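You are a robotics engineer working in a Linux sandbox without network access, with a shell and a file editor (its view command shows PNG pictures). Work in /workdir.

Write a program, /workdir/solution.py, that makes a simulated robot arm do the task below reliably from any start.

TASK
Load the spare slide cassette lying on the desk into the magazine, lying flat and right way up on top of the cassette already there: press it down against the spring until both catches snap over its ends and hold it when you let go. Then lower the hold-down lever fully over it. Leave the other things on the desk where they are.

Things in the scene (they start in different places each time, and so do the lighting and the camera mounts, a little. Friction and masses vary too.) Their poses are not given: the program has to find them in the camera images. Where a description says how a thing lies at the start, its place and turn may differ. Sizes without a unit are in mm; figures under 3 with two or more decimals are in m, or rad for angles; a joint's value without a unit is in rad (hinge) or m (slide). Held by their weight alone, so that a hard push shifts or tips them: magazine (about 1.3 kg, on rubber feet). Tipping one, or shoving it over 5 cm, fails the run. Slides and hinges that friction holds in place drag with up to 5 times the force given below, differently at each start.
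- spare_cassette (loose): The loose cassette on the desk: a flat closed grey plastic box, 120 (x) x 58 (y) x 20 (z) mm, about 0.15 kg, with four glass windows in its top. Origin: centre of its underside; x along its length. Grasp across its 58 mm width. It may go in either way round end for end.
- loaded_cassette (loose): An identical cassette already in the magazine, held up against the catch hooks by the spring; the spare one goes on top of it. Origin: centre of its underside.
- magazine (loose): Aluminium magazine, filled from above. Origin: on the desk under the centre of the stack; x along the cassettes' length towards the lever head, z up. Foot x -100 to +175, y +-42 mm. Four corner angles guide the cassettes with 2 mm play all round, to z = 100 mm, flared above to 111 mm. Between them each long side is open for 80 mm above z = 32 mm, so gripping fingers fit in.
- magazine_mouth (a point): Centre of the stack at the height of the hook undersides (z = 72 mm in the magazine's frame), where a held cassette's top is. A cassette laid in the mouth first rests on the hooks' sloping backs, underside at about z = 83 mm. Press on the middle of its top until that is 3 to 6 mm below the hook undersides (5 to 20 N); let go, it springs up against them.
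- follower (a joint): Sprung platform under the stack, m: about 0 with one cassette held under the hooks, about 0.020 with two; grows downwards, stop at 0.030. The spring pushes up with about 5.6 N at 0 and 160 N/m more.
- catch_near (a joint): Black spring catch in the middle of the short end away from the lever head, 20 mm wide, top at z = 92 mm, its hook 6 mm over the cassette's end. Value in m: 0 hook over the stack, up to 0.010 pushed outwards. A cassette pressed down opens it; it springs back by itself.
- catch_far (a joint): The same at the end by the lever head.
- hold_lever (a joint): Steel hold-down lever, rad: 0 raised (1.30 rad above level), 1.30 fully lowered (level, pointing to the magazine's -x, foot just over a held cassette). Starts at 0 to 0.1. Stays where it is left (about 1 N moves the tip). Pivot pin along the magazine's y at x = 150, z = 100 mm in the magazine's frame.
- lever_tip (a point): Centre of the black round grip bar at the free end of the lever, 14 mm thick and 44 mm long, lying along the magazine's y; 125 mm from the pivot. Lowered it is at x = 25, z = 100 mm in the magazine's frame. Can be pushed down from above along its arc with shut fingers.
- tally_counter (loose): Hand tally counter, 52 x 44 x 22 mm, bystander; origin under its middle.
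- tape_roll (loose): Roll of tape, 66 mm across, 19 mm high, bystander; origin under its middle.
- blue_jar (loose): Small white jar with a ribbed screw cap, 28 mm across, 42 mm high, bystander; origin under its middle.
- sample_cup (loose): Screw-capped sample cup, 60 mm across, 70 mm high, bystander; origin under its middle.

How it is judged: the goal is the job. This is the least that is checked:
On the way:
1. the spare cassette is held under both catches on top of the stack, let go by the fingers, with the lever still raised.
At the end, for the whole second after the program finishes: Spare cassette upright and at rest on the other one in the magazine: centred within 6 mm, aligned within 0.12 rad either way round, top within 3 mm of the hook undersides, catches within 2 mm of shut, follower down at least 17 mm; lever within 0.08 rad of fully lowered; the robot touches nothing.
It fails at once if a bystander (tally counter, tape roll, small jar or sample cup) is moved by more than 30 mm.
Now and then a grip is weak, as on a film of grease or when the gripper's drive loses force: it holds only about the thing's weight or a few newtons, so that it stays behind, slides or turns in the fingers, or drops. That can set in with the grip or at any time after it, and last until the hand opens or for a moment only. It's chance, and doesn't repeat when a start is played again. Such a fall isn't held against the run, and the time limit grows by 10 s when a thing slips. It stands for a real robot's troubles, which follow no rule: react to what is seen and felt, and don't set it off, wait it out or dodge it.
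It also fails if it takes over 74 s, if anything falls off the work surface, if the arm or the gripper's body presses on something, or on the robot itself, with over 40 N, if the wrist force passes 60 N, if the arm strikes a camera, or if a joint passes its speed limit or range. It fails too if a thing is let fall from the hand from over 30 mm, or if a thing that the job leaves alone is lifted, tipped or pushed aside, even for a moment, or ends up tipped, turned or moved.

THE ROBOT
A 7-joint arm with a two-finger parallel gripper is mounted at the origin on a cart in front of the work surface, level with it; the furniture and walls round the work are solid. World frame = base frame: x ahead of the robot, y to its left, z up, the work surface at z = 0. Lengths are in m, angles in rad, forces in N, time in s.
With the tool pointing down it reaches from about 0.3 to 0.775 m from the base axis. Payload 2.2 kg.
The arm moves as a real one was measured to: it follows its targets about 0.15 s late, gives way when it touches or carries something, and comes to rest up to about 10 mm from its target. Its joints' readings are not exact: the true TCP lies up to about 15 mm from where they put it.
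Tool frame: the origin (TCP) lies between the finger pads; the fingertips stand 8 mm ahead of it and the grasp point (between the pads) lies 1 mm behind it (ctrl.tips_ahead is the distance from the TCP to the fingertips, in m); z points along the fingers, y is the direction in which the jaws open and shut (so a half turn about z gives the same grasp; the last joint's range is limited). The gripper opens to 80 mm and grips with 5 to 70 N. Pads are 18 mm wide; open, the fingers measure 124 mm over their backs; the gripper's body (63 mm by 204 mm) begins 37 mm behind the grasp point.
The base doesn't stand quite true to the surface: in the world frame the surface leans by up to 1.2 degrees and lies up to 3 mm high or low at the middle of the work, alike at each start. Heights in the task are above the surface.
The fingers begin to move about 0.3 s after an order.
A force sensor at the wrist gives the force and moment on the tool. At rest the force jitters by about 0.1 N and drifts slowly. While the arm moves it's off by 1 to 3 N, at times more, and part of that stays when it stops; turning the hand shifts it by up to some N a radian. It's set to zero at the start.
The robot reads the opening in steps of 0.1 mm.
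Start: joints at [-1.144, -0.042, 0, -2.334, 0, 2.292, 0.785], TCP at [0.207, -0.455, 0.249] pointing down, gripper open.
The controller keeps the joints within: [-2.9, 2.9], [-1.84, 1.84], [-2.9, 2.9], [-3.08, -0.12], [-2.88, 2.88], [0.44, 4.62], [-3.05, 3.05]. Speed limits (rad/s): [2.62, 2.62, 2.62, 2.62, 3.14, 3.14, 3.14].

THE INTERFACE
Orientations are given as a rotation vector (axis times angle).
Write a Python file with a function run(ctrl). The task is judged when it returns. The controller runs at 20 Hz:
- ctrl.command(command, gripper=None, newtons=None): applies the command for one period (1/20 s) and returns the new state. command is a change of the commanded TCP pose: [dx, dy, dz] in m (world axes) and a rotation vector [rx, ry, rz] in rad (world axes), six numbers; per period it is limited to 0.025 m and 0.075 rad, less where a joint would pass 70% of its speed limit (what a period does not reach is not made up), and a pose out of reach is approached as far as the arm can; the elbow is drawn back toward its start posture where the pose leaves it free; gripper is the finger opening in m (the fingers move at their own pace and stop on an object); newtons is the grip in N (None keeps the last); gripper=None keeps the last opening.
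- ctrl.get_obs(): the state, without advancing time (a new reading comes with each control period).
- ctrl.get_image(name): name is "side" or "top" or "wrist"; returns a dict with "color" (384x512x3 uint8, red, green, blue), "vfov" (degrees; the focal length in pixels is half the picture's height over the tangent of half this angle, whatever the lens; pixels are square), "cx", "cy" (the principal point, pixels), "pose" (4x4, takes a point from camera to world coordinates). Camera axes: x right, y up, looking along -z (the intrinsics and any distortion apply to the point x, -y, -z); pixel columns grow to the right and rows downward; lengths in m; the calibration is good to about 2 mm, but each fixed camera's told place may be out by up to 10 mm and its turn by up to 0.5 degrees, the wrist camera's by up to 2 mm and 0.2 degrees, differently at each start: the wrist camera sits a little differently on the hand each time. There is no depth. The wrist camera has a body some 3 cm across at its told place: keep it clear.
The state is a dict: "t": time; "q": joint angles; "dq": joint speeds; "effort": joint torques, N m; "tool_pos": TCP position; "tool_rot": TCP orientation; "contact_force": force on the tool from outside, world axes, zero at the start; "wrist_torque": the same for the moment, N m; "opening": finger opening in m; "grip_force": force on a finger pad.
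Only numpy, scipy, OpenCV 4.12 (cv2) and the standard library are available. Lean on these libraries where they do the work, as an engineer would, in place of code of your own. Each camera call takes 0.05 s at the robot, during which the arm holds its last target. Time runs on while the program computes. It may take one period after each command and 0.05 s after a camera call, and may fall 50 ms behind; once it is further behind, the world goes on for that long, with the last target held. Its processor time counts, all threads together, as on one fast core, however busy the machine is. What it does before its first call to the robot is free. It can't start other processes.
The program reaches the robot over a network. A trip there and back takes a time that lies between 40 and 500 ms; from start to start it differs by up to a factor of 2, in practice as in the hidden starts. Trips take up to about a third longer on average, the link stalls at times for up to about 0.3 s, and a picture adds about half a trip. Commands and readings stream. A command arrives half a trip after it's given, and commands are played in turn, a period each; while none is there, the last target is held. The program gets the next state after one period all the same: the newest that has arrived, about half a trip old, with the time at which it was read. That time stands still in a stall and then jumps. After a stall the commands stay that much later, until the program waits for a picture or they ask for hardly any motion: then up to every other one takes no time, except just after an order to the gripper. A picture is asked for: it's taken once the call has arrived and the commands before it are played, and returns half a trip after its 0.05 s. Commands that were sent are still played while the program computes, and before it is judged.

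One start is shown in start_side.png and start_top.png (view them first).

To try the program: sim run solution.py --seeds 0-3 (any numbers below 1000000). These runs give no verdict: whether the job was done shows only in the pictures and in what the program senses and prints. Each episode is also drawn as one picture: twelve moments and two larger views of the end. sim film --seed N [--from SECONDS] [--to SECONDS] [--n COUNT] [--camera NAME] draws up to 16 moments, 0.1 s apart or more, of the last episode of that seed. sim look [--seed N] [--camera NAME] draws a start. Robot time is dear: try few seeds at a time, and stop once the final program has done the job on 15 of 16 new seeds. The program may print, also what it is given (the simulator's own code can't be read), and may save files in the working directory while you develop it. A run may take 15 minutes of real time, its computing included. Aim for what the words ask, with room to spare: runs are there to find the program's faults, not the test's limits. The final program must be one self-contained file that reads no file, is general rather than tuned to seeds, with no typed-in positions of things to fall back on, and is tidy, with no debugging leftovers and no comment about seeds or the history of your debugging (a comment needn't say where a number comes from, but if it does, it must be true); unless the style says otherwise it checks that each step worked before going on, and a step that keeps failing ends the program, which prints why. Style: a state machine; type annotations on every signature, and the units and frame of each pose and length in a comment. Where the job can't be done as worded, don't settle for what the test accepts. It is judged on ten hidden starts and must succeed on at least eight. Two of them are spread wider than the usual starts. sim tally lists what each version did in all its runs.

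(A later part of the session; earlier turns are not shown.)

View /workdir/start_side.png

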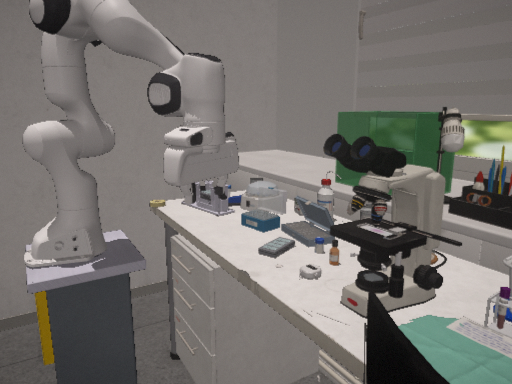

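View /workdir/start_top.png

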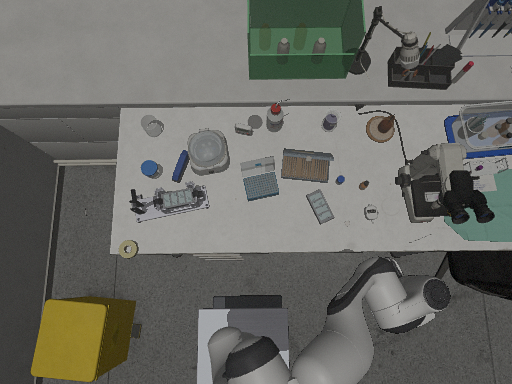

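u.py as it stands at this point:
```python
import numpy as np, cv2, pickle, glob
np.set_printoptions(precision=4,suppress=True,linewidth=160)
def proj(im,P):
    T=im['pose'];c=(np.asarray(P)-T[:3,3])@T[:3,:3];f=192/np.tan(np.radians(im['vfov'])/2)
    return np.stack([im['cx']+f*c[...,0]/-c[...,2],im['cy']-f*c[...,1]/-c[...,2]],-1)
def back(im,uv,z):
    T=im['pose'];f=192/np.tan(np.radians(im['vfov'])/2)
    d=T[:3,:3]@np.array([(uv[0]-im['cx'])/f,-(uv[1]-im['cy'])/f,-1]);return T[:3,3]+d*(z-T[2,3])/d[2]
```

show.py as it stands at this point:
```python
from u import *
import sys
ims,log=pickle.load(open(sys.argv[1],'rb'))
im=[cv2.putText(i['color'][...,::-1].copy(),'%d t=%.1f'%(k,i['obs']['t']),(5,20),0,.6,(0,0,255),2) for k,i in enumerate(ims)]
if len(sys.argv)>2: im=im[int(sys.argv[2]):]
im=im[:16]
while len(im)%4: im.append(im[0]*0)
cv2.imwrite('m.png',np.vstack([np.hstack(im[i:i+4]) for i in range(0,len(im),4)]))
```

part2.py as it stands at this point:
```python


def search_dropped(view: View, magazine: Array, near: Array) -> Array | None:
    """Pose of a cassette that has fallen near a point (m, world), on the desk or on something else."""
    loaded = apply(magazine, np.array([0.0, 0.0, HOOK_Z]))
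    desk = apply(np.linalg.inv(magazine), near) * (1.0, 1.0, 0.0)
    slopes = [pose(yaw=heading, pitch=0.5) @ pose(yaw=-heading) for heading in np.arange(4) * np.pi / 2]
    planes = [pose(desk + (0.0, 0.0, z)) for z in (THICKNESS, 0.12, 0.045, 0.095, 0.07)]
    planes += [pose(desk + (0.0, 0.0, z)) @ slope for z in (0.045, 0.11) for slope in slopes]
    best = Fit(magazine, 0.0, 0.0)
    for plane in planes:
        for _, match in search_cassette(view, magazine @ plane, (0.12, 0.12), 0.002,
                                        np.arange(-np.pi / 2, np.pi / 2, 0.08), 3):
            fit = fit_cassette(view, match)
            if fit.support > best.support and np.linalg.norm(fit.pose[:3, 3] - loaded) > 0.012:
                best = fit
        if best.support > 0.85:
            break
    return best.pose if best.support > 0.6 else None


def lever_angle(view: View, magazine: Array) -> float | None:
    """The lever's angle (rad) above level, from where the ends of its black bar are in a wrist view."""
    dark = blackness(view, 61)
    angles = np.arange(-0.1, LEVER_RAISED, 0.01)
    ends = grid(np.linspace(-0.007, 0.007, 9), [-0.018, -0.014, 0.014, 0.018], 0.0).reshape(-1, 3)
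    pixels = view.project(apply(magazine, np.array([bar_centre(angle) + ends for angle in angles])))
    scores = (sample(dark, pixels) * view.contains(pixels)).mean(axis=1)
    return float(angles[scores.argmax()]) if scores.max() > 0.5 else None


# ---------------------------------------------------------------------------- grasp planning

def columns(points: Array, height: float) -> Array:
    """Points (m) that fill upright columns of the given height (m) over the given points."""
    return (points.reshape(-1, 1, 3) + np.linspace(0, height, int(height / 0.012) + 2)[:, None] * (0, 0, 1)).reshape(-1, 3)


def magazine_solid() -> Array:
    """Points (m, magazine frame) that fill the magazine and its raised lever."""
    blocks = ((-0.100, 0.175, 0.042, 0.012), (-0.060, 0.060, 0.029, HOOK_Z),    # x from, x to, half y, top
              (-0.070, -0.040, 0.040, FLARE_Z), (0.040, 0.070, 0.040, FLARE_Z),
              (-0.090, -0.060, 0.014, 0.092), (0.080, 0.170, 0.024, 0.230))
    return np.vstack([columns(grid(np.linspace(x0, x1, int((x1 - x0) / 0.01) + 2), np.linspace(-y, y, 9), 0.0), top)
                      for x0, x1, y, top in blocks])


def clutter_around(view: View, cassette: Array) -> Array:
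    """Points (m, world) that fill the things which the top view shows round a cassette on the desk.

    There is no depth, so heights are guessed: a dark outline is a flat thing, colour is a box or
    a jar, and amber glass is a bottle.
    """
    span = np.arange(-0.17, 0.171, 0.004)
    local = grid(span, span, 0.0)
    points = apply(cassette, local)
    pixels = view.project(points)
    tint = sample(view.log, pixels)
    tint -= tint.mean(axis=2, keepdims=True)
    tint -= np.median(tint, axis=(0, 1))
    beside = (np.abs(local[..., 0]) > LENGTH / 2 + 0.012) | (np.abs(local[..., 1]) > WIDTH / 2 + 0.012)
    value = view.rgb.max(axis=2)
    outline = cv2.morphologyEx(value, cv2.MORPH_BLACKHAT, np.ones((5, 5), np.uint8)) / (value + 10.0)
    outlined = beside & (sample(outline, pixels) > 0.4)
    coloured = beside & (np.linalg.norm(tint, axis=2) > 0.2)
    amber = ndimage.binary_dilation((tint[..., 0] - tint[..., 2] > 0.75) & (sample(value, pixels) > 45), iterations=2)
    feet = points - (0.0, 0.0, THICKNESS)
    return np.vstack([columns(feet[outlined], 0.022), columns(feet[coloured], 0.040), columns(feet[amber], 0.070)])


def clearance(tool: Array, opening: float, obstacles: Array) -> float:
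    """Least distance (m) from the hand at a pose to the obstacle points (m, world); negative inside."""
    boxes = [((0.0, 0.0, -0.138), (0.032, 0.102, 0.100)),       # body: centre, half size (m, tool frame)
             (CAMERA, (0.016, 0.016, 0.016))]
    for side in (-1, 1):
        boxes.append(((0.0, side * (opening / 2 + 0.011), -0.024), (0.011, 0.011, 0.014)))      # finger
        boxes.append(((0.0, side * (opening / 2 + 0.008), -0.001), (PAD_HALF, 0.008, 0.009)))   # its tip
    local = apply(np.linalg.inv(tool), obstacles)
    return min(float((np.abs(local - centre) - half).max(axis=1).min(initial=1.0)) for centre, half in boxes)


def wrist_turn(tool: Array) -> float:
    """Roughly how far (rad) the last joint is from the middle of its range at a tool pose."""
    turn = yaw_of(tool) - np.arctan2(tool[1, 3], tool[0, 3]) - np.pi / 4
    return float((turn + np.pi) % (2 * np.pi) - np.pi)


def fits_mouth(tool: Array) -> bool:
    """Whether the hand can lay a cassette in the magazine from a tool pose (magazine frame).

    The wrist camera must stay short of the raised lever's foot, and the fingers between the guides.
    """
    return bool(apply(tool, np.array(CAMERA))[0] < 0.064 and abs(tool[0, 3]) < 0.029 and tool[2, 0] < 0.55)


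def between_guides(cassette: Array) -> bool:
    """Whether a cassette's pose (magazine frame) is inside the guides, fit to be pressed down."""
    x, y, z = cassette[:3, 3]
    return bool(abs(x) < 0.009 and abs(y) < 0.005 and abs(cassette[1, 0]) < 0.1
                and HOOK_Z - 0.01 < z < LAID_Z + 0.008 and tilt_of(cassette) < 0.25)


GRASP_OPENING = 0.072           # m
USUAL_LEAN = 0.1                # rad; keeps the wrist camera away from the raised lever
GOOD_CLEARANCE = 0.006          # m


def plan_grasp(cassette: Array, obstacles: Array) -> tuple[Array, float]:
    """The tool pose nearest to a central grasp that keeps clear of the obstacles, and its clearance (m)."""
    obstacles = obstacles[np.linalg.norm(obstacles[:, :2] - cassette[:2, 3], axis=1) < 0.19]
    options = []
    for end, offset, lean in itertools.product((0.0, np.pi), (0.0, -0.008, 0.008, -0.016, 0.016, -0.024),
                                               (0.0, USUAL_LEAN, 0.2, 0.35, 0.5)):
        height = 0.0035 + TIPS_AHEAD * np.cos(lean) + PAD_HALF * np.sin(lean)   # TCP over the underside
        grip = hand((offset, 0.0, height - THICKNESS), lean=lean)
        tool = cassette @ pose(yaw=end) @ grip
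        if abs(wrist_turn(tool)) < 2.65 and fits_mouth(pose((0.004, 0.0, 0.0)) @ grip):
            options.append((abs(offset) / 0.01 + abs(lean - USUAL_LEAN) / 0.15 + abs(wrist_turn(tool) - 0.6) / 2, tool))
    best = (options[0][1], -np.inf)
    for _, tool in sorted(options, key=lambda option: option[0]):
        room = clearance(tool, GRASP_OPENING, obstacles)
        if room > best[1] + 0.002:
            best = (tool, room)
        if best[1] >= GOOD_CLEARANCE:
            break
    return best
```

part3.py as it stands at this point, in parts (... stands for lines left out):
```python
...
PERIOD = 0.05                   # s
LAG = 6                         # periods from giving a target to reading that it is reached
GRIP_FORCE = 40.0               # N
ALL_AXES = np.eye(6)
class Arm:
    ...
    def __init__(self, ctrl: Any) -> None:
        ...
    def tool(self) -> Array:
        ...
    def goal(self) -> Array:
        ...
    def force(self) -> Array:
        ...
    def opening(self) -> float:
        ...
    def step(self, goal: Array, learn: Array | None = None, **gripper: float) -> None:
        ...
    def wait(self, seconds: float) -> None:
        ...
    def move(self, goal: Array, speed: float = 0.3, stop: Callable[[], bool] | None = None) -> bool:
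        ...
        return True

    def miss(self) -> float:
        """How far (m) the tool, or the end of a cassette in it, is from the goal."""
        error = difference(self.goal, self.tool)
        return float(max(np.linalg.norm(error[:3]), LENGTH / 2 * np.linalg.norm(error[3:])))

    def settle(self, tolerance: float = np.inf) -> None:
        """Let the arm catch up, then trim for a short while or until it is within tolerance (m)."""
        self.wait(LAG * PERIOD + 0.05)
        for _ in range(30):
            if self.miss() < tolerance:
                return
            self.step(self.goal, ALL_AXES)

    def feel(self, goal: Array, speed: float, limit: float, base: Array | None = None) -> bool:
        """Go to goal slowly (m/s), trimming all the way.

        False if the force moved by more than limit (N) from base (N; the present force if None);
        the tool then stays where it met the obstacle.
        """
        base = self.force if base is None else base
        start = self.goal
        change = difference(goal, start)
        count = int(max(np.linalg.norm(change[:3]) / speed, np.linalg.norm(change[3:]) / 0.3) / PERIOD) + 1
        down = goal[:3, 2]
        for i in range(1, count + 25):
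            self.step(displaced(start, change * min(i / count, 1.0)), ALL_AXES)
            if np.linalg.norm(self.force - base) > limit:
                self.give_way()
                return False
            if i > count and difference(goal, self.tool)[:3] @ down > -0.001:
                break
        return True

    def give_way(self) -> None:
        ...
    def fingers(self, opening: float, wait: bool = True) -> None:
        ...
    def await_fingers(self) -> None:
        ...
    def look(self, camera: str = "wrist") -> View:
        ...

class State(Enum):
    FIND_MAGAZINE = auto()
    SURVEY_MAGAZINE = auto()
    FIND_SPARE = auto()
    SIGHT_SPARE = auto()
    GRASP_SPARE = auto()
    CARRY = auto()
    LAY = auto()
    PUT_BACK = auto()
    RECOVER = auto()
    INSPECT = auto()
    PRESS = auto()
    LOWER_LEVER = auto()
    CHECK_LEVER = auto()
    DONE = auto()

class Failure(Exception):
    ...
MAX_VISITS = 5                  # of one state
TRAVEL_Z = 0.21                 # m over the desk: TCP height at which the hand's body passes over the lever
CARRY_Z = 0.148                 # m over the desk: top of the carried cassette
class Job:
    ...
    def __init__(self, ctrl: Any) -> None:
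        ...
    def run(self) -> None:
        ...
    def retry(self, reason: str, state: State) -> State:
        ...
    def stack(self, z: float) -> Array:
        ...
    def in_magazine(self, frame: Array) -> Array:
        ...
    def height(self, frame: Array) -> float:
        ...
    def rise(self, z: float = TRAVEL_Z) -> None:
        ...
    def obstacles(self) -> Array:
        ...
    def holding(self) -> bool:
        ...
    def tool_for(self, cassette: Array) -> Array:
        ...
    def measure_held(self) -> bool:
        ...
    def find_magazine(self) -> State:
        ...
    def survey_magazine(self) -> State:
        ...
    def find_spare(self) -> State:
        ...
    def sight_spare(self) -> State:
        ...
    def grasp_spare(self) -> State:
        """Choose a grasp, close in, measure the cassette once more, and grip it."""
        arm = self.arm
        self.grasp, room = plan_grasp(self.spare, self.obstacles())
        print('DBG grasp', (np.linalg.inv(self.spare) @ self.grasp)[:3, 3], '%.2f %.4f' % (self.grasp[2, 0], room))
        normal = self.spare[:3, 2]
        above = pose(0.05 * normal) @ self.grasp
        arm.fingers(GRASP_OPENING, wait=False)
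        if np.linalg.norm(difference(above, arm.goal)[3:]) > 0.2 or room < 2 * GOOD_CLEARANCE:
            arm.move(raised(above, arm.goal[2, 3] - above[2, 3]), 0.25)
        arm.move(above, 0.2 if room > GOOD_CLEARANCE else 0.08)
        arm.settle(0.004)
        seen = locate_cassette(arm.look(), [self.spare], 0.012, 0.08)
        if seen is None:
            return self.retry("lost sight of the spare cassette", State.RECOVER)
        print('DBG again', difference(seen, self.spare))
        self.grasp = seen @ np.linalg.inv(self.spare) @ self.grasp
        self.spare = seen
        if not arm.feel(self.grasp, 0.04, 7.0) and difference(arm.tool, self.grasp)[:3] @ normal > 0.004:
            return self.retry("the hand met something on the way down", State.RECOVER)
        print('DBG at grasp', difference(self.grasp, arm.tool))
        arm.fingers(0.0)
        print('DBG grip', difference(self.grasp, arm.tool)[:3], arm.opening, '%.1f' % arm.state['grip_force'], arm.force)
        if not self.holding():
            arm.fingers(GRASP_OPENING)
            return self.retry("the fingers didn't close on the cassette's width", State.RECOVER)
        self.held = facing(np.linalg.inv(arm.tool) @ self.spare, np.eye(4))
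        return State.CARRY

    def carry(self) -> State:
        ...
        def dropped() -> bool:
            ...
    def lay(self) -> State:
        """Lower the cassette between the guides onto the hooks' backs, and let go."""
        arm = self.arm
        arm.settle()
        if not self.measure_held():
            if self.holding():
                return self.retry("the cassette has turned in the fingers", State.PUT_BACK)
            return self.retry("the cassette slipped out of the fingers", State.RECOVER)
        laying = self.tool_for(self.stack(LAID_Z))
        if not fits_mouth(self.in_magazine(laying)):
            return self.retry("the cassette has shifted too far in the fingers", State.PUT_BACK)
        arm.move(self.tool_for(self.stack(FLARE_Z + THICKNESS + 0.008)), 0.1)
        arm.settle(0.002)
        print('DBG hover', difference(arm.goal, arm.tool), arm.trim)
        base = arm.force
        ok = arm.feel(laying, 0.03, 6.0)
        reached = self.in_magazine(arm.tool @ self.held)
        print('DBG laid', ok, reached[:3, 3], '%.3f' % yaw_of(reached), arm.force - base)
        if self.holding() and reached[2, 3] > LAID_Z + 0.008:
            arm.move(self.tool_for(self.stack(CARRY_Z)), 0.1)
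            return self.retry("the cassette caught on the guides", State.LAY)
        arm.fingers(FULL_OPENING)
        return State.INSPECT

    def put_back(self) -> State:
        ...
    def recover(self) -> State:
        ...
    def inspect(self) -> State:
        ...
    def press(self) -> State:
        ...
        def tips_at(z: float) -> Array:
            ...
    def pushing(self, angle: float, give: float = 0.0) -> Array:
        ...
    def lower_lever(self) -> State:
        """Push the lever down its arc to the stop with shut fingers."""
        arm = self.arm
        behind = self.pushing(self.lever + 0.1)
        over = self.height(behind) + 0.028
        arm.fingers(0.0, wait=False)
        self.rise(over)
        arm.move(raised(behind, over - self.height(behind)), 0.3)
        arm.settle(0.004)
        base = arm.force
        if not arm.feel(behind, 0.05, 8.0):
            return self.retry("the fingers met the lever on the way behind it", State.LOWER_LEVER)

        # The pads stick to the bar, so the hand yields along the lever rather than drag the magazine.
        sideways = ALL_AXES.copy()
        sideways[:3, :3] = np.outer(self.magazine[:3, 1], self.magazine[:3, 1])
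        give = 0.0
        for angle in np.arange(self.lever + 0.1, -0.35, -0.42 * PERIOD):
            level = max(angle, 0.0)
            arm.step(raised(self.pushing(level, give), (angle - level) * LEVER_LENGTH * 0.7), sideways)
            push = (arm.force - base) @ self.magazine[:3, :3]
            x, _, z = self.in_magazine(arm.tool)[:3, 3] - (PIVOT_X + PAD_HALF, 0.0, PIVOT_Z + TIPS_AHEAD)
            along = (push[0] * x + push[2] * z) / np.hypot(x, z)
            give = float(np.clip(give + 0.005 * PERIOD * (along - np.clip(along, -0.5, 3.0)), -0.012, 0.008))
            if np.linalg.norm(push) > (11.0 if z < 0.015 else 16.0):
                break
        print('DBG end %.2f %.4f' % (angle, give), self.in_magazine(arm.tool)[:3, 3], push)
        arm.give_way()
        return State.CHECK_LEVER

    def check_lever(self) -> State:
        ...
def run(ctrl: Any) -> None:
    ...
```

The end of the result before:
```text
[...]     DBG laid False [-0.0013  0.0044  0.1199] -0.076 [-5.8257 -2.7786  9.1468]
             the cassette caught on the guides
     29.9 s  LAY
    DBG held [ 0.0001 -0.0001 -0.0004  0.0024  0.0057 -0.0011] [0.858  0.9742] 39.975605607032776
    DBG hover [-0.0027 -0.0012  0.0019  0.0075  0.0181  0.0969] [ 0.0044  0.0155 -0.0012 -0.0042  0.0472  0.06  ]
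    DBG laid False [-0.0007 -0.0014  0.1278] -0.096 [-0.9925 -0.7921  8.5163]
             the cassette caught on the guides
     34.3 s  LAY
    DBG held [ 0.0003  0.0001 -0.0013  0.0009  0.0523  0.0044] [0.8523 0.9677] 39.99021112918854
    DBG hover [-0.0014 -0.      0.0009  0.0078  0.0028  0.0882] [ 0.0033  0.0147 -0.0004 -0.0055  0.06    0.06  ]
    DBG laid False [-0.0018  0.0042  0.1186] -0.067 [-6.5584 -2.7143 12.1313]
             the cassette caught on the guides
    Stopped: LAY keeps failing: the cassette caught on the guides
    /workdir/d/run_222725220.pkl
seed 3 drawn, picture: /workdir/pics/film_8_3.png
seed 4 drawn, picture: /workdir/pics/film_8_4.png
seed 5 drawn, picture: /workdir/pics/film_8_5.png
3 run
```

```bash
cd /workdir; python3 -c "
from u import *
ims,log=pickle.load(open('d/run_222725220.pkl','rb'))
for i,(c,k,o) in enumerate(log):
    if 8<o['t']<21 and i%5==0: print('%.2f'%o['t'],o['q'].round(2),o['dq'].round(2),c.round(3))
"; python3 show.py d/run_222725220.pkl
```

View /workdir/m.png

```text
8.10 [-0.14 -0.06 -0.   -2.64  0.08  2.64  0.34] [-0.21 -0.05 -0.05 -0.11 -0.14  0.1   1.05] [-0.001 -0.003 -0.     0.    -0.    -0.028]
8.48 [-0.19 -0.07 -0.01 -2.66  0.04  2.66  0.64] [-0.08 -0.01 -0.   -0.02 -0.07  0.03  0.56] [0. 0. 0. 0. 0. 0.]
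8.72 [-0.22 -0.07 -0.01 -2.66  0.02  2.67  0.74] [-0.06 -0.    0.   -0.01 -0.04  0.01  0.24] [0. 0. 0. 0. 0. 0.]
9.28 [-0.22 -0.07 -0.01 -2.67  0.02  2.67  0.77] [-0. -0.  0. -0. -0. -0.  0.] [-0.002  0.     0.    -0.013 -0.045  0.   ]
9.54 [-0.22 -0.08 -0.01 -2.69  0.02  2.72  0.77] [-0.   -0.05  0.   -0.15 -0.02  0.22  0.01] [-0.002  0.     0.    -0.013 -0.046  0.   ]
9.80 [-0.24 -0.09 -0.   -2.8  -0.04  2.99  0.81] [-0.51 -0.03  0.36 -0.8  -0.65  1.88  0.5 ] [ 0.     0.    -0.005 -0.     0.     0.   ]
10.06 [-0.5  -0.09  0.25 -2.94 -0.1   3.32  0.87] [-0.71 -0.    0.74 -0.16  0.07  0.4  -0.  ] [ 0.     0.    -0.009 -0.     0.    -0.   ]
10.29 [-0.6  -0.05  0.4  -2.96  0.08  3.4   0.75] [-0.09  0.54  0.42  0.    1.12  0.52 -0.87] [ 0.     0.    -0.006 -0.     0.     0.   ]
10.56 [-0.6   0.17  0.43 -2.93  0.24  3.58  0.59] [ 0.05  0.95 -0.07  0.23  0.16  0.68 -0.32] [0. 0. 0. 0. 0. 0.]
10.81 [-0.58  0.35  0.39 -2.88  0.25  3.71  0.55] [ 0.08  0.39 -0.12  0.16 -0.    0.26 -0.06] [0. 0. 0. 0. 0. 0.]
11.05 [-0.56  0.38  0.37 -2.86  0.25  3.72  0.54] [ 0.08 -0.   -0.06  0.01 -0.    0.01 -0.  ] [ 0.    -0.     0.    -0.002 -0.003  0.   ]
11.62 [-0.51  0.38  0.33 -2.86  0.25  3.75  0.54] [ 0.07 -0.   -0.06 -0.    0.    0.04  0.  ] [ 0.     0.    -0.002 -0.001 -0.003  0.   ]
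11.88 [-0.5   0.38  0.32 -2.86  0.25  3.76  0.54] [ 0.05  0.02 -0.05  0.   -0.    0.04 -0.  ] [ 0.     0.    -0.002  0.001 -0.001 -0.   ]
12.12 [-0.48  0.4   0.31 -2.86  0.25  3.78  0.55] [ 0.06  0.16 -0.08  0.03 -0.05  0.13  0.03] [ 0.     0.    -0.003  0.002 -0.001 -0.   ]
12.38 [-0.47  0.45  0.28 -2.85  0.22  3.82  0.56] [ 0.06  0.23 -0.1   0.08 -0.12  0.16  0.08] [ 0.     0.    -0.002  0.002 -0.001 -0.   ]
12.63 [-0.45  0.51  0.26 -2.82  0.19  3.86  0.58] [ 0.07  0.23 -0.11  0.1  -0.13  0.14  0.09] [ 0.     0.    -0.002  0.001 -0.001  0.   ]
12.88 [-0.43  0.57  0.23 -2.8   0.16  3.89  0.61] [ 0.09  0.2  -0.12  0.09 -0.12  0.12  0.1 ] [ 0.  0.  0.  0. -0.  0.]
13.12 [-0.41  0.61  0.2  -2.78  0.13  3.91  0.63] [ 0.09  0.14 -0.11  0.07 -0.09  0.09  0.08] [0. 0. 0. 0. 0. 0.]
13.38 [-0.39  0.62  0.17 -2.77  0.12  3.92  0.65] [ 0.09  0.   -0.11  0.   -0.03  0.04  0.05] [0. 0. 0. 0. 0. 0.]
13.63 [-0.37  0.62  0.15 -2.77  0.11  3.93  0.67] [ 0.08 -0.   -0.07  0.   -0.04  0.01  0.07] [0. 0. 0. 0. 0. 0.]
13.88 [-0.35  0.62  0.13 -2.77  0.1   3.93  0.68] [ 0.06  0.   -0.07  0.   -0.04  0.01  0.05] [-0.    -0.     0.008  0.     0.003  0.   ]
14.11 [-0.34  0.61  0.12 -2.77  0.09  3.93  0.69] [ 0.05 -0.22 -0.03 -0.05 -0.01 -0.03  0.03] [-0.    -0.     0.01   0.     0.002  0.   ]
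14.38 [-0.33  0.44  0.12 -2.82  0.09  3.83  0.7 ] [ 0.01 -0.95  0.   -0.27 -0.01 -0.69  0.06] [-0.    -0.     0.007  0.     0.001  0.   ]
14.62 [-0.33  0.19  0.12 -2.89  0.08  3.63  0.72] [ 0.   -0.89 -0.   -0.23 -0.08 -0.73  0.1 ] [ 0.     0.     0.    -0.     0.001  0.004]
14.88 [-0.33  0.04  0.12 -2.93  0.06  3.51  0.75] [-0.   -0.22 -0.   -0.1  -0.16 -0.18  0.08] [ 0.001  0.003 -0.    -0.001  0.001  0.033]
15.12 [-0.34  0.03  0.1  -2.94 -0.12  3.49  0.82] [-0.17  0.   -0.17  0.02 -1.4  -0.02  0.55] [ 0.002  0.005 -0.    -0.001  0.001  0.053]
15.38 [-0.43  0.04  0.07 -2.89 -0.62  3.48  1.03] [-0.45  0.06 -0.    0.32 -2.17 -0.09  1.01] [ 0.003  0.006 -0.    -0.002  0.001  0.064]
15.63 [-0.53  0.07  0.09 -2.81 -1.05  3.47  1.24] [-0.38  0.21  0.24  0.44 -1.75  0.    0.95] [ 0.003  0.006 -0.    -0.002  0.     0.066]
15.85 [-0.59  0.13  0.15 -2.67 -1.49  3.47  1.51] [-0.08  0.3   0.18  0.78 -2.16 -0.    1.4 ] [ 0.002  0.005 -0.    -0.002 -0.     0.059]
16.12 [-0.51  0.23  0.13 -2.44 -1.96  3.55  1.77] [ 0.61  0.46 -0.29  0.77 -1.09  0.46  0.34] [ 0.002  0.004 -0.    -0.001 -0.     0.042]
16.38 [-0.35  0.35  0.05 -2.27 -2.15  3.67  1.79] [ 0.56  0.39 -0.29  0.6  -0.53  0.46  0.  ] [ 0.001  0.001 -0.    -0.    -0.     0.016]
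16.63 [-0.23  0.42 -0.02 -2.15 -2.24  3.77  1.77] [ 0.38  0.23 -0.25  0.35 -0.18  0.32 -0.16] [0. 0. 0. 0. 0. 0.]
17.21 [-0.11  0.46 -0.14 -2.1  -2.26  3.85  1.72] [ 0.1  -0.   -0.1   0.01  0.    0.02 -0.01] [-0.  0. -0. -0. -0. -0.]
17.44 [-0.1   0.46 -0.15 -2.09 -2.25  3.85  1.72] [ 0.07  0.01 -0.09  0.    0.05  0.02 -0.05] [-0.     0.    -0.001 -0.    -0.    -0.001]
17.70 [-0.07  0.47 -0.18 -2.09 -2.23  3.85  1.7 ] [ 0.11  0.05 -0.13 -0.01  0.11  0.01 -0.09] [0. 0. 0. 0. 0. 0.]
17.96 [-0.04  0.48 -0.21 -2.1  -2.21  3.86  1.68] [ 0.11  0.01 -0.13 -0.01  0.08  0.04 -0.06] [0. 0. 0. 0. 0. 0.]
18.19 [-0.02  0.48 -0.24 -2.1  -2.19  3.87  1.67] [ 0.1   0.   -0.11 -0.01  0.06  0.03 -0.04] [ 0.     0.002 -0.     0.002  0.001  0.007]
18.44 [ 0.01  0.49 -0.26 -2.1  -2.18  3.89  1.64] [ 0.11  0.05 -0.06  0.05  0.02  0.1  -0.09] [ 0.     0.001 -0.     0.002  0.     0.   ]
18.69 [ 0.04  0.5  -0.28 -2.09 -2.17  3.91  1.63] [ 0.1   0.05 -0.06  0.03  0.08  0.04 -0.01] [ 0.     0.    -0.     0.001  0.    -0.   ]
18.96 [ 0.06  0.51 -0.29 -2.08 -2.15  3.92  1.63] [ 0.07  0.03 -0.06  0.03  0.05  0.04 -0.02] [ 0.  0.  0.  0. -0. -0.]
19.18 [ 0.07  0.52 -0.31 -2.08 -2.14  3.93  1.62] [ 0.05  0.02 -0.06  0.01  0.04  0.03 -0.02] [ 0. -0.  0. -0. -0. -0.]
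19.45 [ 0.08  0.52 -0.32 -2.08 -2.13  3.93  1.62] [ 0.04  0.01 -0.05  0.    0.03  0.02 -0.02] [-0. -0.  0. -0. -0. -0.]
19.71 [ 0.09  0.52 -0.34 -2.08 -2.13  3.94  1.61] [ 0.03  0.01 -0.04 -0.    0.03 -0.   -0.03] [-0.    -0.    -0.001 -0.    -0.    -0.   ]
19.95 [ 0.1   0.53 -0.34 -2.08 -2.11  3.94  1.59] [-0.    0.08 -0.01 -0.    0.08 -0.   -0.1 ] [-0.    -0.    -0.002 -0.    -0.    -0.   ]
20.21 [ 0.1   0.55 -0.34 -2.08 -2.09  3.94  1.57] [ 0.    0.02 -0.01  0.    0.06  0.   -0.09] [-0.    -0.    -0.002 -0.001 -0.    -0.   ]
20.46 [ 0.1   0.56 -0.35 -2.08 -2.07  3.94  1.54] [-0.    0.05 -0.01 -0.    0.09  0.   -0.1 ] [-0.001 -0.005  0.006 -0.003 -0.001 -0.057]
20.70 [ 0.1   0.56 -0.36 -2.09 -2.03  3.94  1.53] [-0.   -0.09 -0.2  -0.24  0.27 -0.02  0.12] [-0.    -0.     0.003 -0.002  0.     0.021]
20.95 [ 0.1   0.53 -0.38 -2.13 -2.01  3.94  1.55] [ 0.05 -0.09 -0.08  0.   -0.11 -0.    0.01] [-0.    -0.     0.001 -0.     0.     0.005]
```

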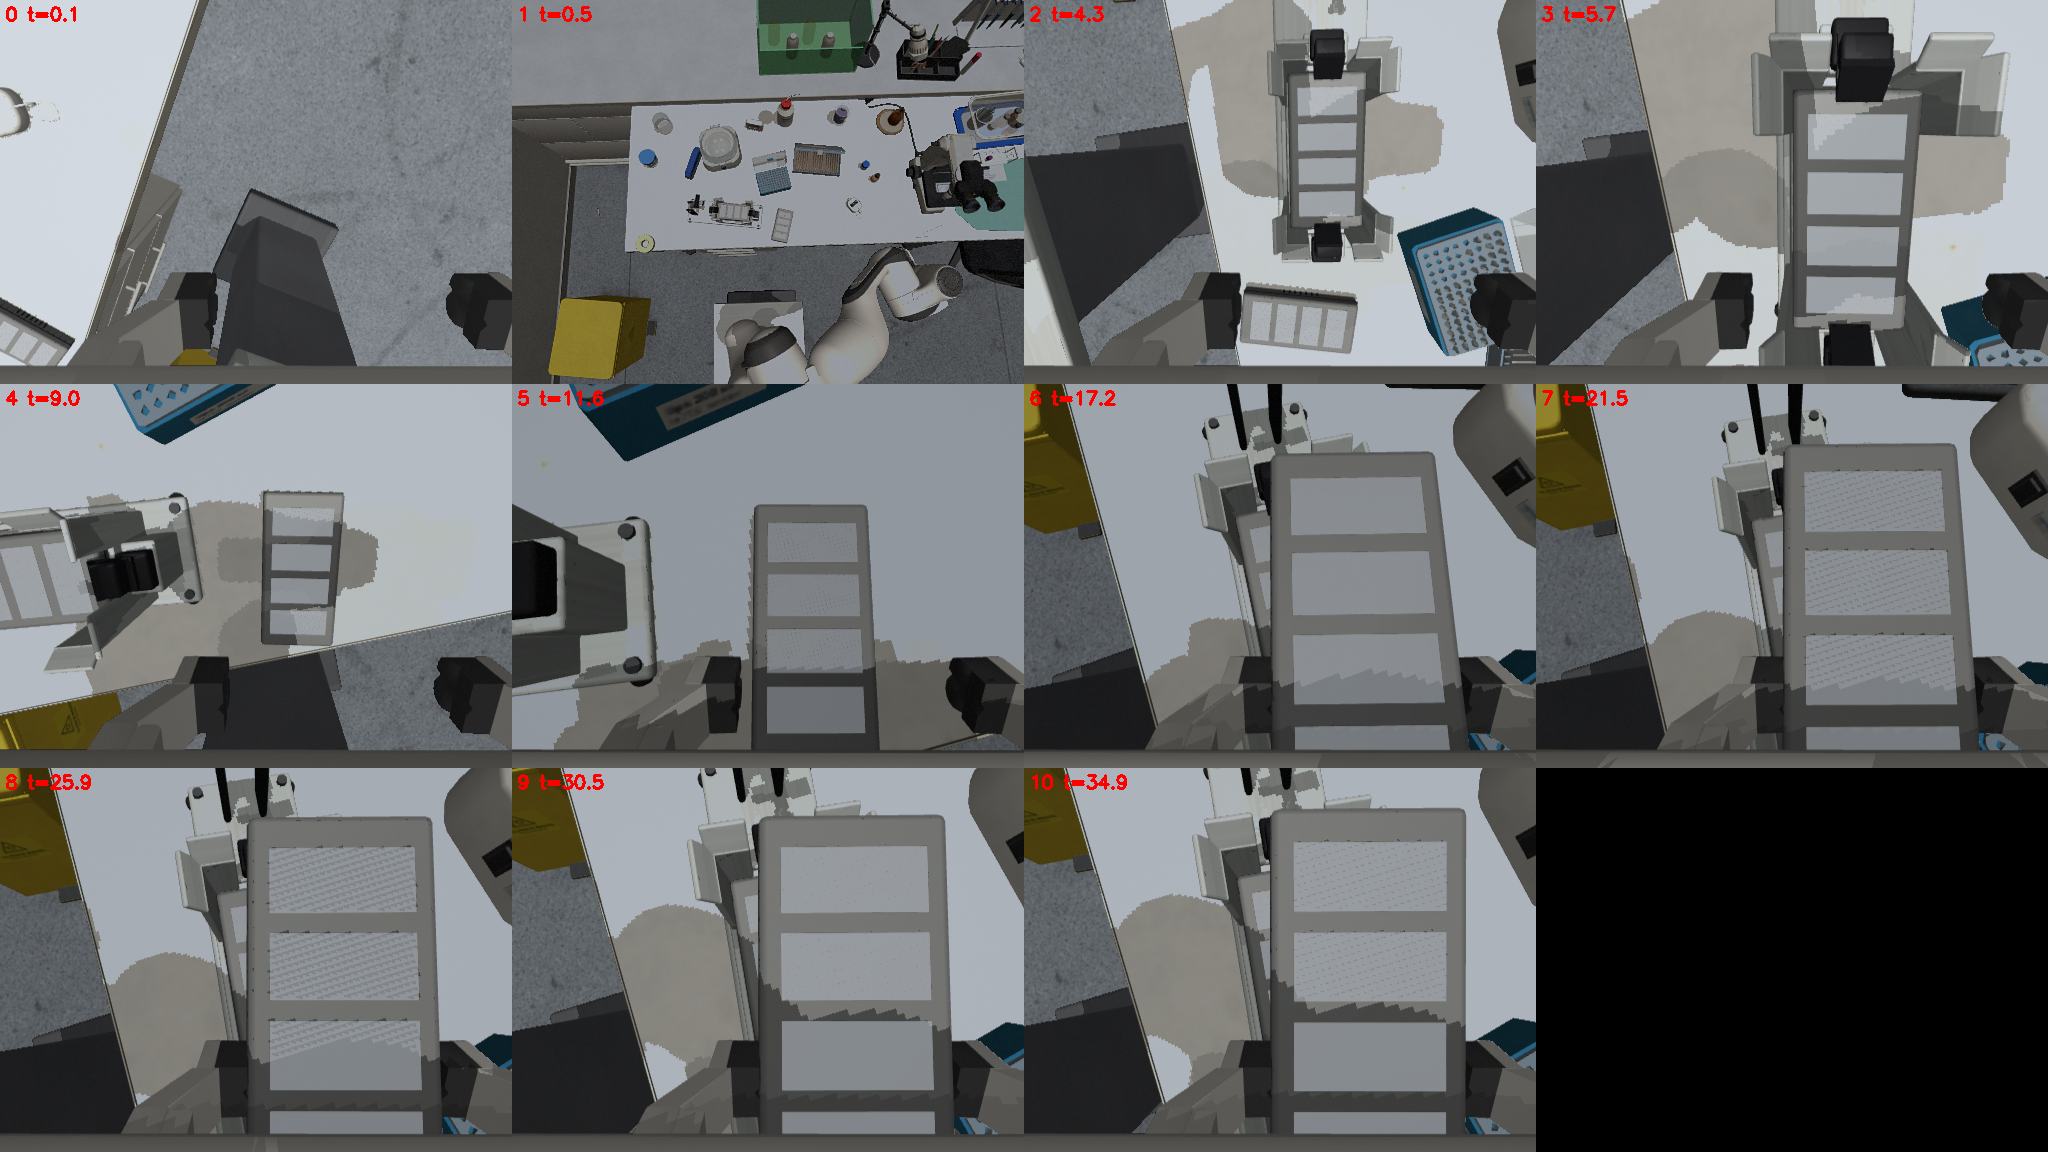

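```bash
cd /workdir; python3 - <<'E'
s=open('part2.py').read()
a=s.index("def plan_grasp")
s=s[:a]+'''def plan_grasp(cassette: Array, obstacles: Array) -> tuple[Array, float]:
    """The tool pose nearest to a central grasp that keeps clear of the obstacles, and its clearance (m).

    Grasps that won't do for laying the cassette in the magazine are the last resort.
    """
    obstacles = obstacles[np.linalg.norm(obstacles[:, :2] - cassette[:2, 3], axis=1) < 0.19]
    offsets = (0.0, -0.008, 0.008, -0.016, 0.016, -0.024, 0.024, -0.035, 0.035, -0.046, 0.046)
    options = []
    for end, offset, lean in itertools.product((0.0, np.pi), offsets, (0.0, USUAL_LEAN, 0.2)):
        height = 0.0035 + TIPS_AHEAD * np.cos(lean) + PAD_HALF * np.sin(lean)   # TCP over the underside
        grip = hand((offset, 0.0, height - THICKNESS), lean=lean)
        tool = cassette @ pose(yaw=end) @ grip
        cost = abs(offset) / 0.01 + abs(lean - USUAL_LEAN) / 0.1 + abs(wrist_turn(tool) - 0.6) / 2
        if abs(wrist_turn(tool)) < 2.65:
            options.append((cost if fits_mouth(pose((0.003, 0.0, 0.0)) @ grip) else cost + 10.0, tool))
    best = (options[0][1], -np.inf)
    for cost, tool in sorted(options, key=lambda option: option[0]):
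        if best[1] >= (GOOD_CLEARANCE if cost < 10.0 else GOOD_CLEARANCE / 2):
            break
        room = clearance(tool, GRASP_OPENING, obstacles)
        if room > best[1] + 0.002:
            best = (tool, room)
    return best


def plan_shift(cassette: Array, obstacles: Array) -> Array:
    """A short slide (m, world) to where the cassette lies free and can be grasped in the middle."""
    def merit(shift: Array) -> float:
        moved = pose(shift) @ cassette
        local = apply(np.linalg.inv(moved), obstacles)
        gap = (np.abs(local[:, :2]) - (LENGTH / 2, WIDTH / 2)).max(axis=1).min()
        room = clearance(moved @ hand((0.0, 0.0, -0.008)), GRASP_OPENING, obstacles)
        return min(gap, room, 0.02) - 0.05 * float(np.linalg.norm(shift))

    headings = np.linspace(-np.pi / 2, np.pi / 2, 9)            # none towards the desk's front edge
    return max((length * np.array([np.cos(h), np.sin(h), 0.0]) for length in (0.03, 0.05, 0.07) for h in headings),
               key=merit)


'''
s=s.replace(" and tool[2, 0] < 0.55)"," and tool[2, 0] < 0.35)")
open('part2.py','w').write(s)

s=open('part3.py').read()
s=s.replace("difference(goal, self.tool)[:3] @ down > -0.001","difference(goal, self.tool)[:3] @ down < 0.001")
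s=s.replace('''        self.wait(LAG * PERIOD + 0.05)
        for _ in range(30):
''','''        self.catch_up()
        error = difference(self.goal, self.tool)
        if np.linalg.norm(error[:3]) > 0.018 or np.linalg.norm(error[3:]) > 0.075:
            # More than friction explains: the controller cut commands short, so go on from where the tool is.
            goal, self.sent, self.trim = self.goal, self.tool, np.zeros(6)
            self.goals.append(self.tool)
            self.move(goal, 0.1)
            self.catch_up()
        for _ in range(30):
''')
s=s.replace('''    def settle(''','''    def catch_up(self) -> None:
        """Wait for the arm, which trails its target, to slow down."""
        self.wait(LAG * PERIOD)
        for _ in range(20):
            if np.abs(self.state["dq"]).max() < 0.2:
                return
            self.step(self.goal)

    def settle(''')
s=s.replace("    CARRY = auto()\n","    MOVE_CLEAR = auto()\n    CARRY = auto()\n").replace("    PUT_BACK = auto()\n","    RESURVEY = auto()\n    PUT_BACK = auto()\n")
s=s.replace('''        return State.CARRY

''','''        if not fits_mouth(np.linalg.inv(facing(self.spare, self.grasp)) @ self.grasp):
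            return self.retry("the cassette is hemmed in", State.MOVE_CLEAR)
        return State.CARRY

    def move_clear(self) -> State:
        """Move a cassette that could only be gripped near its end to a free spot close by."""
        arm = self.arm
        there = pose(plan_shift(self.spare, self.obstacles())) @ self.grasp
        print('DBG shift to', difference(there, self.grasp))
        arm.move(raised(self.grasp, 0.015), 0.08)
        arm.settle()
        if arm.feel(raised(there, 0.015), 0.06, 7.0):
            arm.feel(there, 0.04, 6.0)
        arm.fingers(GRASP_OPENING)
        return State.RECOVER

''')
s=s.replace('''            return self.retry("the cassette caught on the guides", State.LAY)
        arm.fingers(FULL_OPENING)
        return State.INSPECT
''','''            return self.retry("the cassette caught on the guides", State.RESURVEY)
        arm.fingers(FULL_OPENING)
        return State.INSPECT

    def resurvey(self) -> State:
        """Measure the magazine again, looking past the side of the held cassette."""
        arm = self.arm
        arm.move(self.tool_for(self.stack(CARRY_Z) @ pose((-0.01, -0.065, 0.0))), 0.15)
        arm.settle()
        loaded = locate_cassette(arm.look(), [self.stack(HOOK_Z)], 0.015, 0.12)
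        if loaded is not None:
            print('DBG resurvey', difference(loaded, self.stack(HOOK_Z)))
            self.magazine = loaded @ pose((0.0, 0.0, -HOOK_Z))
        arm.move(self.tool_for(self.stack(CARRY_Z)), 0.15)
        return State.LAY
''')
s=s.replace("LEVER_LENGTH * 0.7)","LEVER_LENGTH * 0.5)").replace("self.lever + 0.1, -0.35,","self.lever + 0.1, -0.5,")
open('part3.py','w').write(s)
E
cat part1.py part2.py part3.py wrap.py > dev.py; sim run dev.py --seeds 5-8
```

```text
seed 5: ran (48.53 s, 0.87 s of it while the program computed)
  peaks (forces smoothed over 0.04 s; joint_speed as a share of its limit): {'wrist_N': 16.37, 'joint_speed': 0.38}
  printed:
      0.1 s  FIND_MAGAZINE
      0.5 s  SURVEY_MAGAZINE
    DBG mag [0.4764 0.0743 0.0755] 1.446 [-0.0168  0.0287]
    DBG mag [0.4761 0.0771 0.0758] 1.449 [-0.0231  0.0181]
      5.6 s  FIND_SPARE
      5.6 s  SIGHT_SPARE
    DBG spare [ 0.4293 -0.1046  0.0245] [ 0.0093 -0.0046  0.0045] -0.243 [-0.0198  0.0206]
      8.8 s  GRASP_SPARE
    DBG grasp [-0.035   0.     -0.0076] 0.12 0.0062
    DBG again [ 0.      0.0032 -0.0002  0.0104  0.0028  0.0017]
    DBG at grasp [-0.0004  0.0008 -0.0001  0.003  -0.0005 -0.0063]
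    DBG grip [-0.0017  0.0016  0.0036] 0.057783 39.9 [-0.1269 -0.0352 -0.2186]
             the cassette is hemmed in
     13.3 s  MOVE_CLEAR
    DBG shift to [ 0.   -0.03  0.    0.    0.    0.  ]
     17.0 s  RECOVER
    DBG dropped [-0.2166  0.0238  0.0189] 1.47 [-0.0222  0.0162]
     19.1 s  GRASP_SPARE
    DBG grasp [ 0.      0.     -0.0076] 0.12 0.0237
    DBG again [ 0.      0.0023 -0.0007 -0.0029  0.0046  0.0023]
    DBG at grasp [-0.0006  0.0003  0.0003  0.0009 -0.0001 -0.004 ]
    DBG grip [-0.0021  0.0002  0.0032] 0.057783 40.0 [-0.3896  0.1479  0.0623]
     23.3 s  CARRY
     26.2 s  LAY
    DBG held [-0.0001  0.0007 -0.0001  0.0023  0.005  -0.0003] [0.608 0.964] 39.99190807342529
    DBG hover [ 0.0014  0.001  -0.0007  0.0031  0.0093  0.0073] [ 0.0036  0.002  -0.0004  0.0028  0.01    0.0135]
    DBG laid True [0.     0.0014 0.1035] 0.002 [-0.1313  0.1197  0.252 ]
     30.9 s  INSPECT
    DBG inspect [ 0.0009 -0.0021  0.0984] -0.000 [-0.0021 -0.0044]
     32.3 s  PRESS
    DBG press True True 0.0730 [-0.0017  0.0028  0.0719] [-5.3403  1.2216  7.3821] [-0.0505  0.0713]
    DBG press True False 0.0629 [-0.0017  0.0028  0.0709] [-7.8156  1.      8.4575] None
     37.0 s  INSPECT
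    DBG inspect [ 0.0014 -0.0022  0.0722] 0.000 [ 0.0004 -0.0052]
     38.6 s  LOWER_LEVER
    DBG end -0.22 -0.0008 [ 0.0407 -0.0003  0.1129] [-2.4258  6.4624 12.0518]
     45.5 s  CHECK_LEVER
    DBG shift [ 0.0011 -0.0034  0.0724] -0.002
    DBG lever 0.029999999999999943
    Done: the spare cassette is latched and the lever is lowered.
    /workdir/d/run_222863339.pkl
seed 6: ran (42.45 s, 0.63 s of it while the program computed)
  peaks (forces smoothed over 0.04 s; joint_speed as a share of its limit): {'wrist_N': 27.24, 'joint_speed': 0.35}
  printed:
      0.1 s  FIND_MAGAZINE
      0.4 s  SURVEY_MAGAZINE
    DBG mag [ 0.4419 -0.0301  0.078 ] 1.503 [-0.0072  0.0215]
    DBG mag [ 0.4425 -0.0273  0.078 ] 1.504 [-0.0182  0.0273]
      5.6 s  FIND_SPARE
      5.6 s  SIGHT_SPARE
    DBG spare [ 0.4903 -0.2649  0.0299] [ 0.0003 -0.0024  0.0099] -1.345 [-0.0103  0.0351]
      7.8 s  GRASP_SPARE
    DBG grasp [ 0.      0.     -0.0076] 0.06 0.0256
    DBG again [ 0.0008  0.0024 -0.      0.0021 -0.0069  0.0034]
    DBG at grasp [ 0.0002  0.0003  0.0004  0.0026  0.0001 -0.002 ]
    DBG grip [-0.0015  0.0012  0.0024] 0.057783 40.0 [-0.595  -0.9672  0.0416]
     11.7 s  CARRY
     13.9 s  LAY
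    DBG held [ 0.0011  0.0024  0.      0.002   0.0002 -0.0069] [0.6534 1.    ] 39.999743700027466
    DBG hover [-0.0015 -0.0005  0.0009  0.0001  0.0049  0.0055] [-0.0016  0.0021  0.0075 -0.0011 -0.0329 -0.0271]
    DBG laid False [0.0007 0.0016 0.1123] -0.013 [ 3.1705 -0.1557  1.6556]
             the cassette caught on the guides
     18.6 s  RESURVEY
    DBG resurvey [-0.     -0.0011  0.0002  0.003  -0.006   0.0007]
     20.6 s  LAY
    DBG held [ 0.      0.      0.     -0.0002 -0.0204  0.0013] [0.6534 1.    ] 39.99721348285675
    DBG hover [ 0.0015  0.0008 -0.0008  0.0016 -0.0133  0.0037] [ 0.0027  0.0013 -0.0007  0.0034 -0.0197  0.0051]
    DBG laid True [0.0015 0.0011 0.1039] 0.001 [0.06   0.9056 1.8423]
     25.1 s  INSPECT
    DBG inspect [0.001  0.0004 0.1031] 0.001 [ 0.0052 -0.0026]
     26.6 s  PRESS
    DBG press True True 0.0689 [-0.0018 -0.0001  0.0749] [-0.1597  0.0762  5.3312] [ 0.0029 -0.0013]
     30.8 s  INSPECT
    DBG inspect [ 0.0013 -0.002   0.0718] -0.001 [ 0.0032 -0.0003]
     32.2 s  LOWER_LEVER
    DBG end -0.34 -0.0004 [0.0428 0.0012 0.1109] [-2.3589  5.8423 12.8518]
     39.2 s  CHECK_LEVER
    DBG shift [ 0.0015 -0.0031  0.073 ] -0.001
    DBG lever -5.551115123125783e-17
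    Done: the spare cassette is latched and the lever is lowered.
    /workdir/d/run_222854307.pkl
seed 7: ran (36.23 s, 0.69 s of it while the program computed)
  peaks (forces smoothed over 0.04 s; joint_speed as a share of its limit): {'wrist_N': 20.3, 'joint_speed': 0.33}
  printed:
      0.1 s  FIND_MAGAZINE
      0.3 s  SURVEY_MAGAZINE
    DBG mag [0.4972 0.1885 0.0764] 1.411 [0.0001 0.031 ]
    DBG mag [0.4964 0.191  0.0764] 1.415 [-0.0259  0.0255]
      5.4 s  FIND_SPARE
      5.4 s  SIGHT_SPARE
    DBG spare [ 0.4584 -0.1433  0.0267] [ 0.0034 -0.0058  0.0067] 1.518 [-0.0271  0.031 ]
      7.8 s  GRASP_SPARE
    DBG grasp [ 0.      0.     -0.0076] 0.07 0.0143
    DBG again [0.0001 0.0025 0.0001 0.0042 0.0061 0.0013]
    DBG at grasp [-0.0004  0.     -0.0006 -0.0015  0.0012  0.0011]
    DBG grip [-0.0021  0.0001  0.0011] 0.057783 40.0 [-0.2618 -0.5657 -0.819 ]
     11.7 s  CARRY
     14.5 s  LAY
    DBG held [ 0.0003  0.0021  0.0003 -0.0036 -0.0002  0.0038] [0.6477 1.    ] 26.356468498706818
    DBG hover [ 0.0012  0.0009 -0.0009  0.0031 -0.0008 -0.0078] [ 0.0058  0.0038 -0.0003  0.0033 -0.0175 -0.0099]
    DBG laid True [0.0004 0.     0.1035] -0.007 [-0.345  -0.0939  1.0397]
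     19.2 s  INSPECT
    DBG inspect [ 0.     -0.0009  0.1028] -0.008 [ 0.0072 -0.0043]
     20.7 s  PRESS
    DBG press True True 0.0655 [-0.002   0.0018  0.0724] [-3.5248  0.3701  6.3417] [-0.0055 -0.0048]
     24.9 s  INSPECT
    DBG inspect [ 0.0007 -0.002   0.0725] 0.000 [-0.0047  0.0007]
     26.3 s  LOWER_LEVER
    DBG end -0.26 -0.0040 [0.0442 0.005  0.1126] [-2.5454  7.1918 10.9648]
     33.2 s  CHECK_LEVER
    DBG shift [ 0.0007 -0.0034  0.0733] 0.001
    DBG lever 0.00999999999999994
    Done: the spare cassette is latched and the lever is lowered.
    /workdir/d/run_222852820.pkl
seed 8: ran (36.99 s, 0.67 s of it while the program computed)
  peaks (forces smoothed over 0.04 s; joint_speed as a share of its limit): {'wrist_N': 17.34, 'joint_speed': 0.29}
  printed:
      0.1 s  FIND_MAGAZINE
      0.3 s  SURVEY_MAGAZINE
    DBG mag [0.4483 0.1706 0.0754] 1.745 [-0.0095  0.0445]
    DBG mag [0.4476 0.1732 0.0757] 1.750 [-0.0287  0.0202]
      5.6 s  FIND_SPARE
      5.6 s  SIGHT_SPARE
    DBG spare [ 0.4349 -0.1809  0.0263] [ 0.0024 -0.0009  0.0063] 0.556 [-0.0195  0.0345]
      8.2 s  GRASP_SPARE
    DBG grasp [-0.      0.     -0.0076] 0.10 0.0197
    DBG again [0.0007 0.0023 0.0004 0.0083 0.0017 0.0016]
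    DBG at grasp [-0.0006  0.0003  0.0003 -0.0022  0.0016  0.0058]
    DBG grip [-0.0021  0.0011  0.0004] 0.057783 40.0 [ 1.1952  0.4923 -0.7656]
     12.1 s  CARRY
     15.0 s  LAY
    DBG held [ 0.0002  0.0019  0.0001  0.0034  0.0032 -0.0052] [0.642 1.   ] 39.99864935874939
    DBG hover [ 0.0017  0.0008  0.0006 -0.0033  0.004   0.0109] [ 0.0019  0.0011  0.0006 -0.0051  0.0029  0.0129]
    DBG laid True [0.0003 0.0001 0.103 ] 0.002 [-0.2345  0.1472  1.0319]
     19.4 s  INSPECT
    DBG inspect [-0.0001 -0.0016  0.1021] 0.001 [ 0.0066 -0.0044]
     21.0 s  PRESS
    DBG press True True 0.0693 [-0.0012  0.0012  0.0762] [-4.5974  0.1038  6.2529] [-0.0049 -0.0028]
    DBG press True True 0.0675 [-0.0012  0.0012  0.0744] [-5.5361  0.6888  6.8911] [-0.0058 -0.0042]
     25.8 s  INSPECT
    DBG inspect [ 0.0007 -0.002   0.0718] -0.001 [0.0043 0.0059]
     27.2 s  LOWER_LEVER
    DBG end -0.26 -0.0012 [0.0413 0.0025 0.1121] [-2.2256  6.0709 10.0981]
     34.0 s  CHECK_LEVER
    DBG shift [ 0.0007 -0.0033  0.0727] -0.001
    DBG lever 0.00999999999999994
    Done: the spare cassette is latched and the lever is lowered.
    /workdir/d/run_222853060.pkl
seed 5 drawn, picture: /workdir/pics/film_12_5.png
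seed 6 drawn, picture: /workdir/pics/film_12_6.png
seed 7 drawn, picture: /workdir/pics/film_12_7.png
seed 8 drawn, picture: /workdir/pics/film_12_8.png
4 run
```

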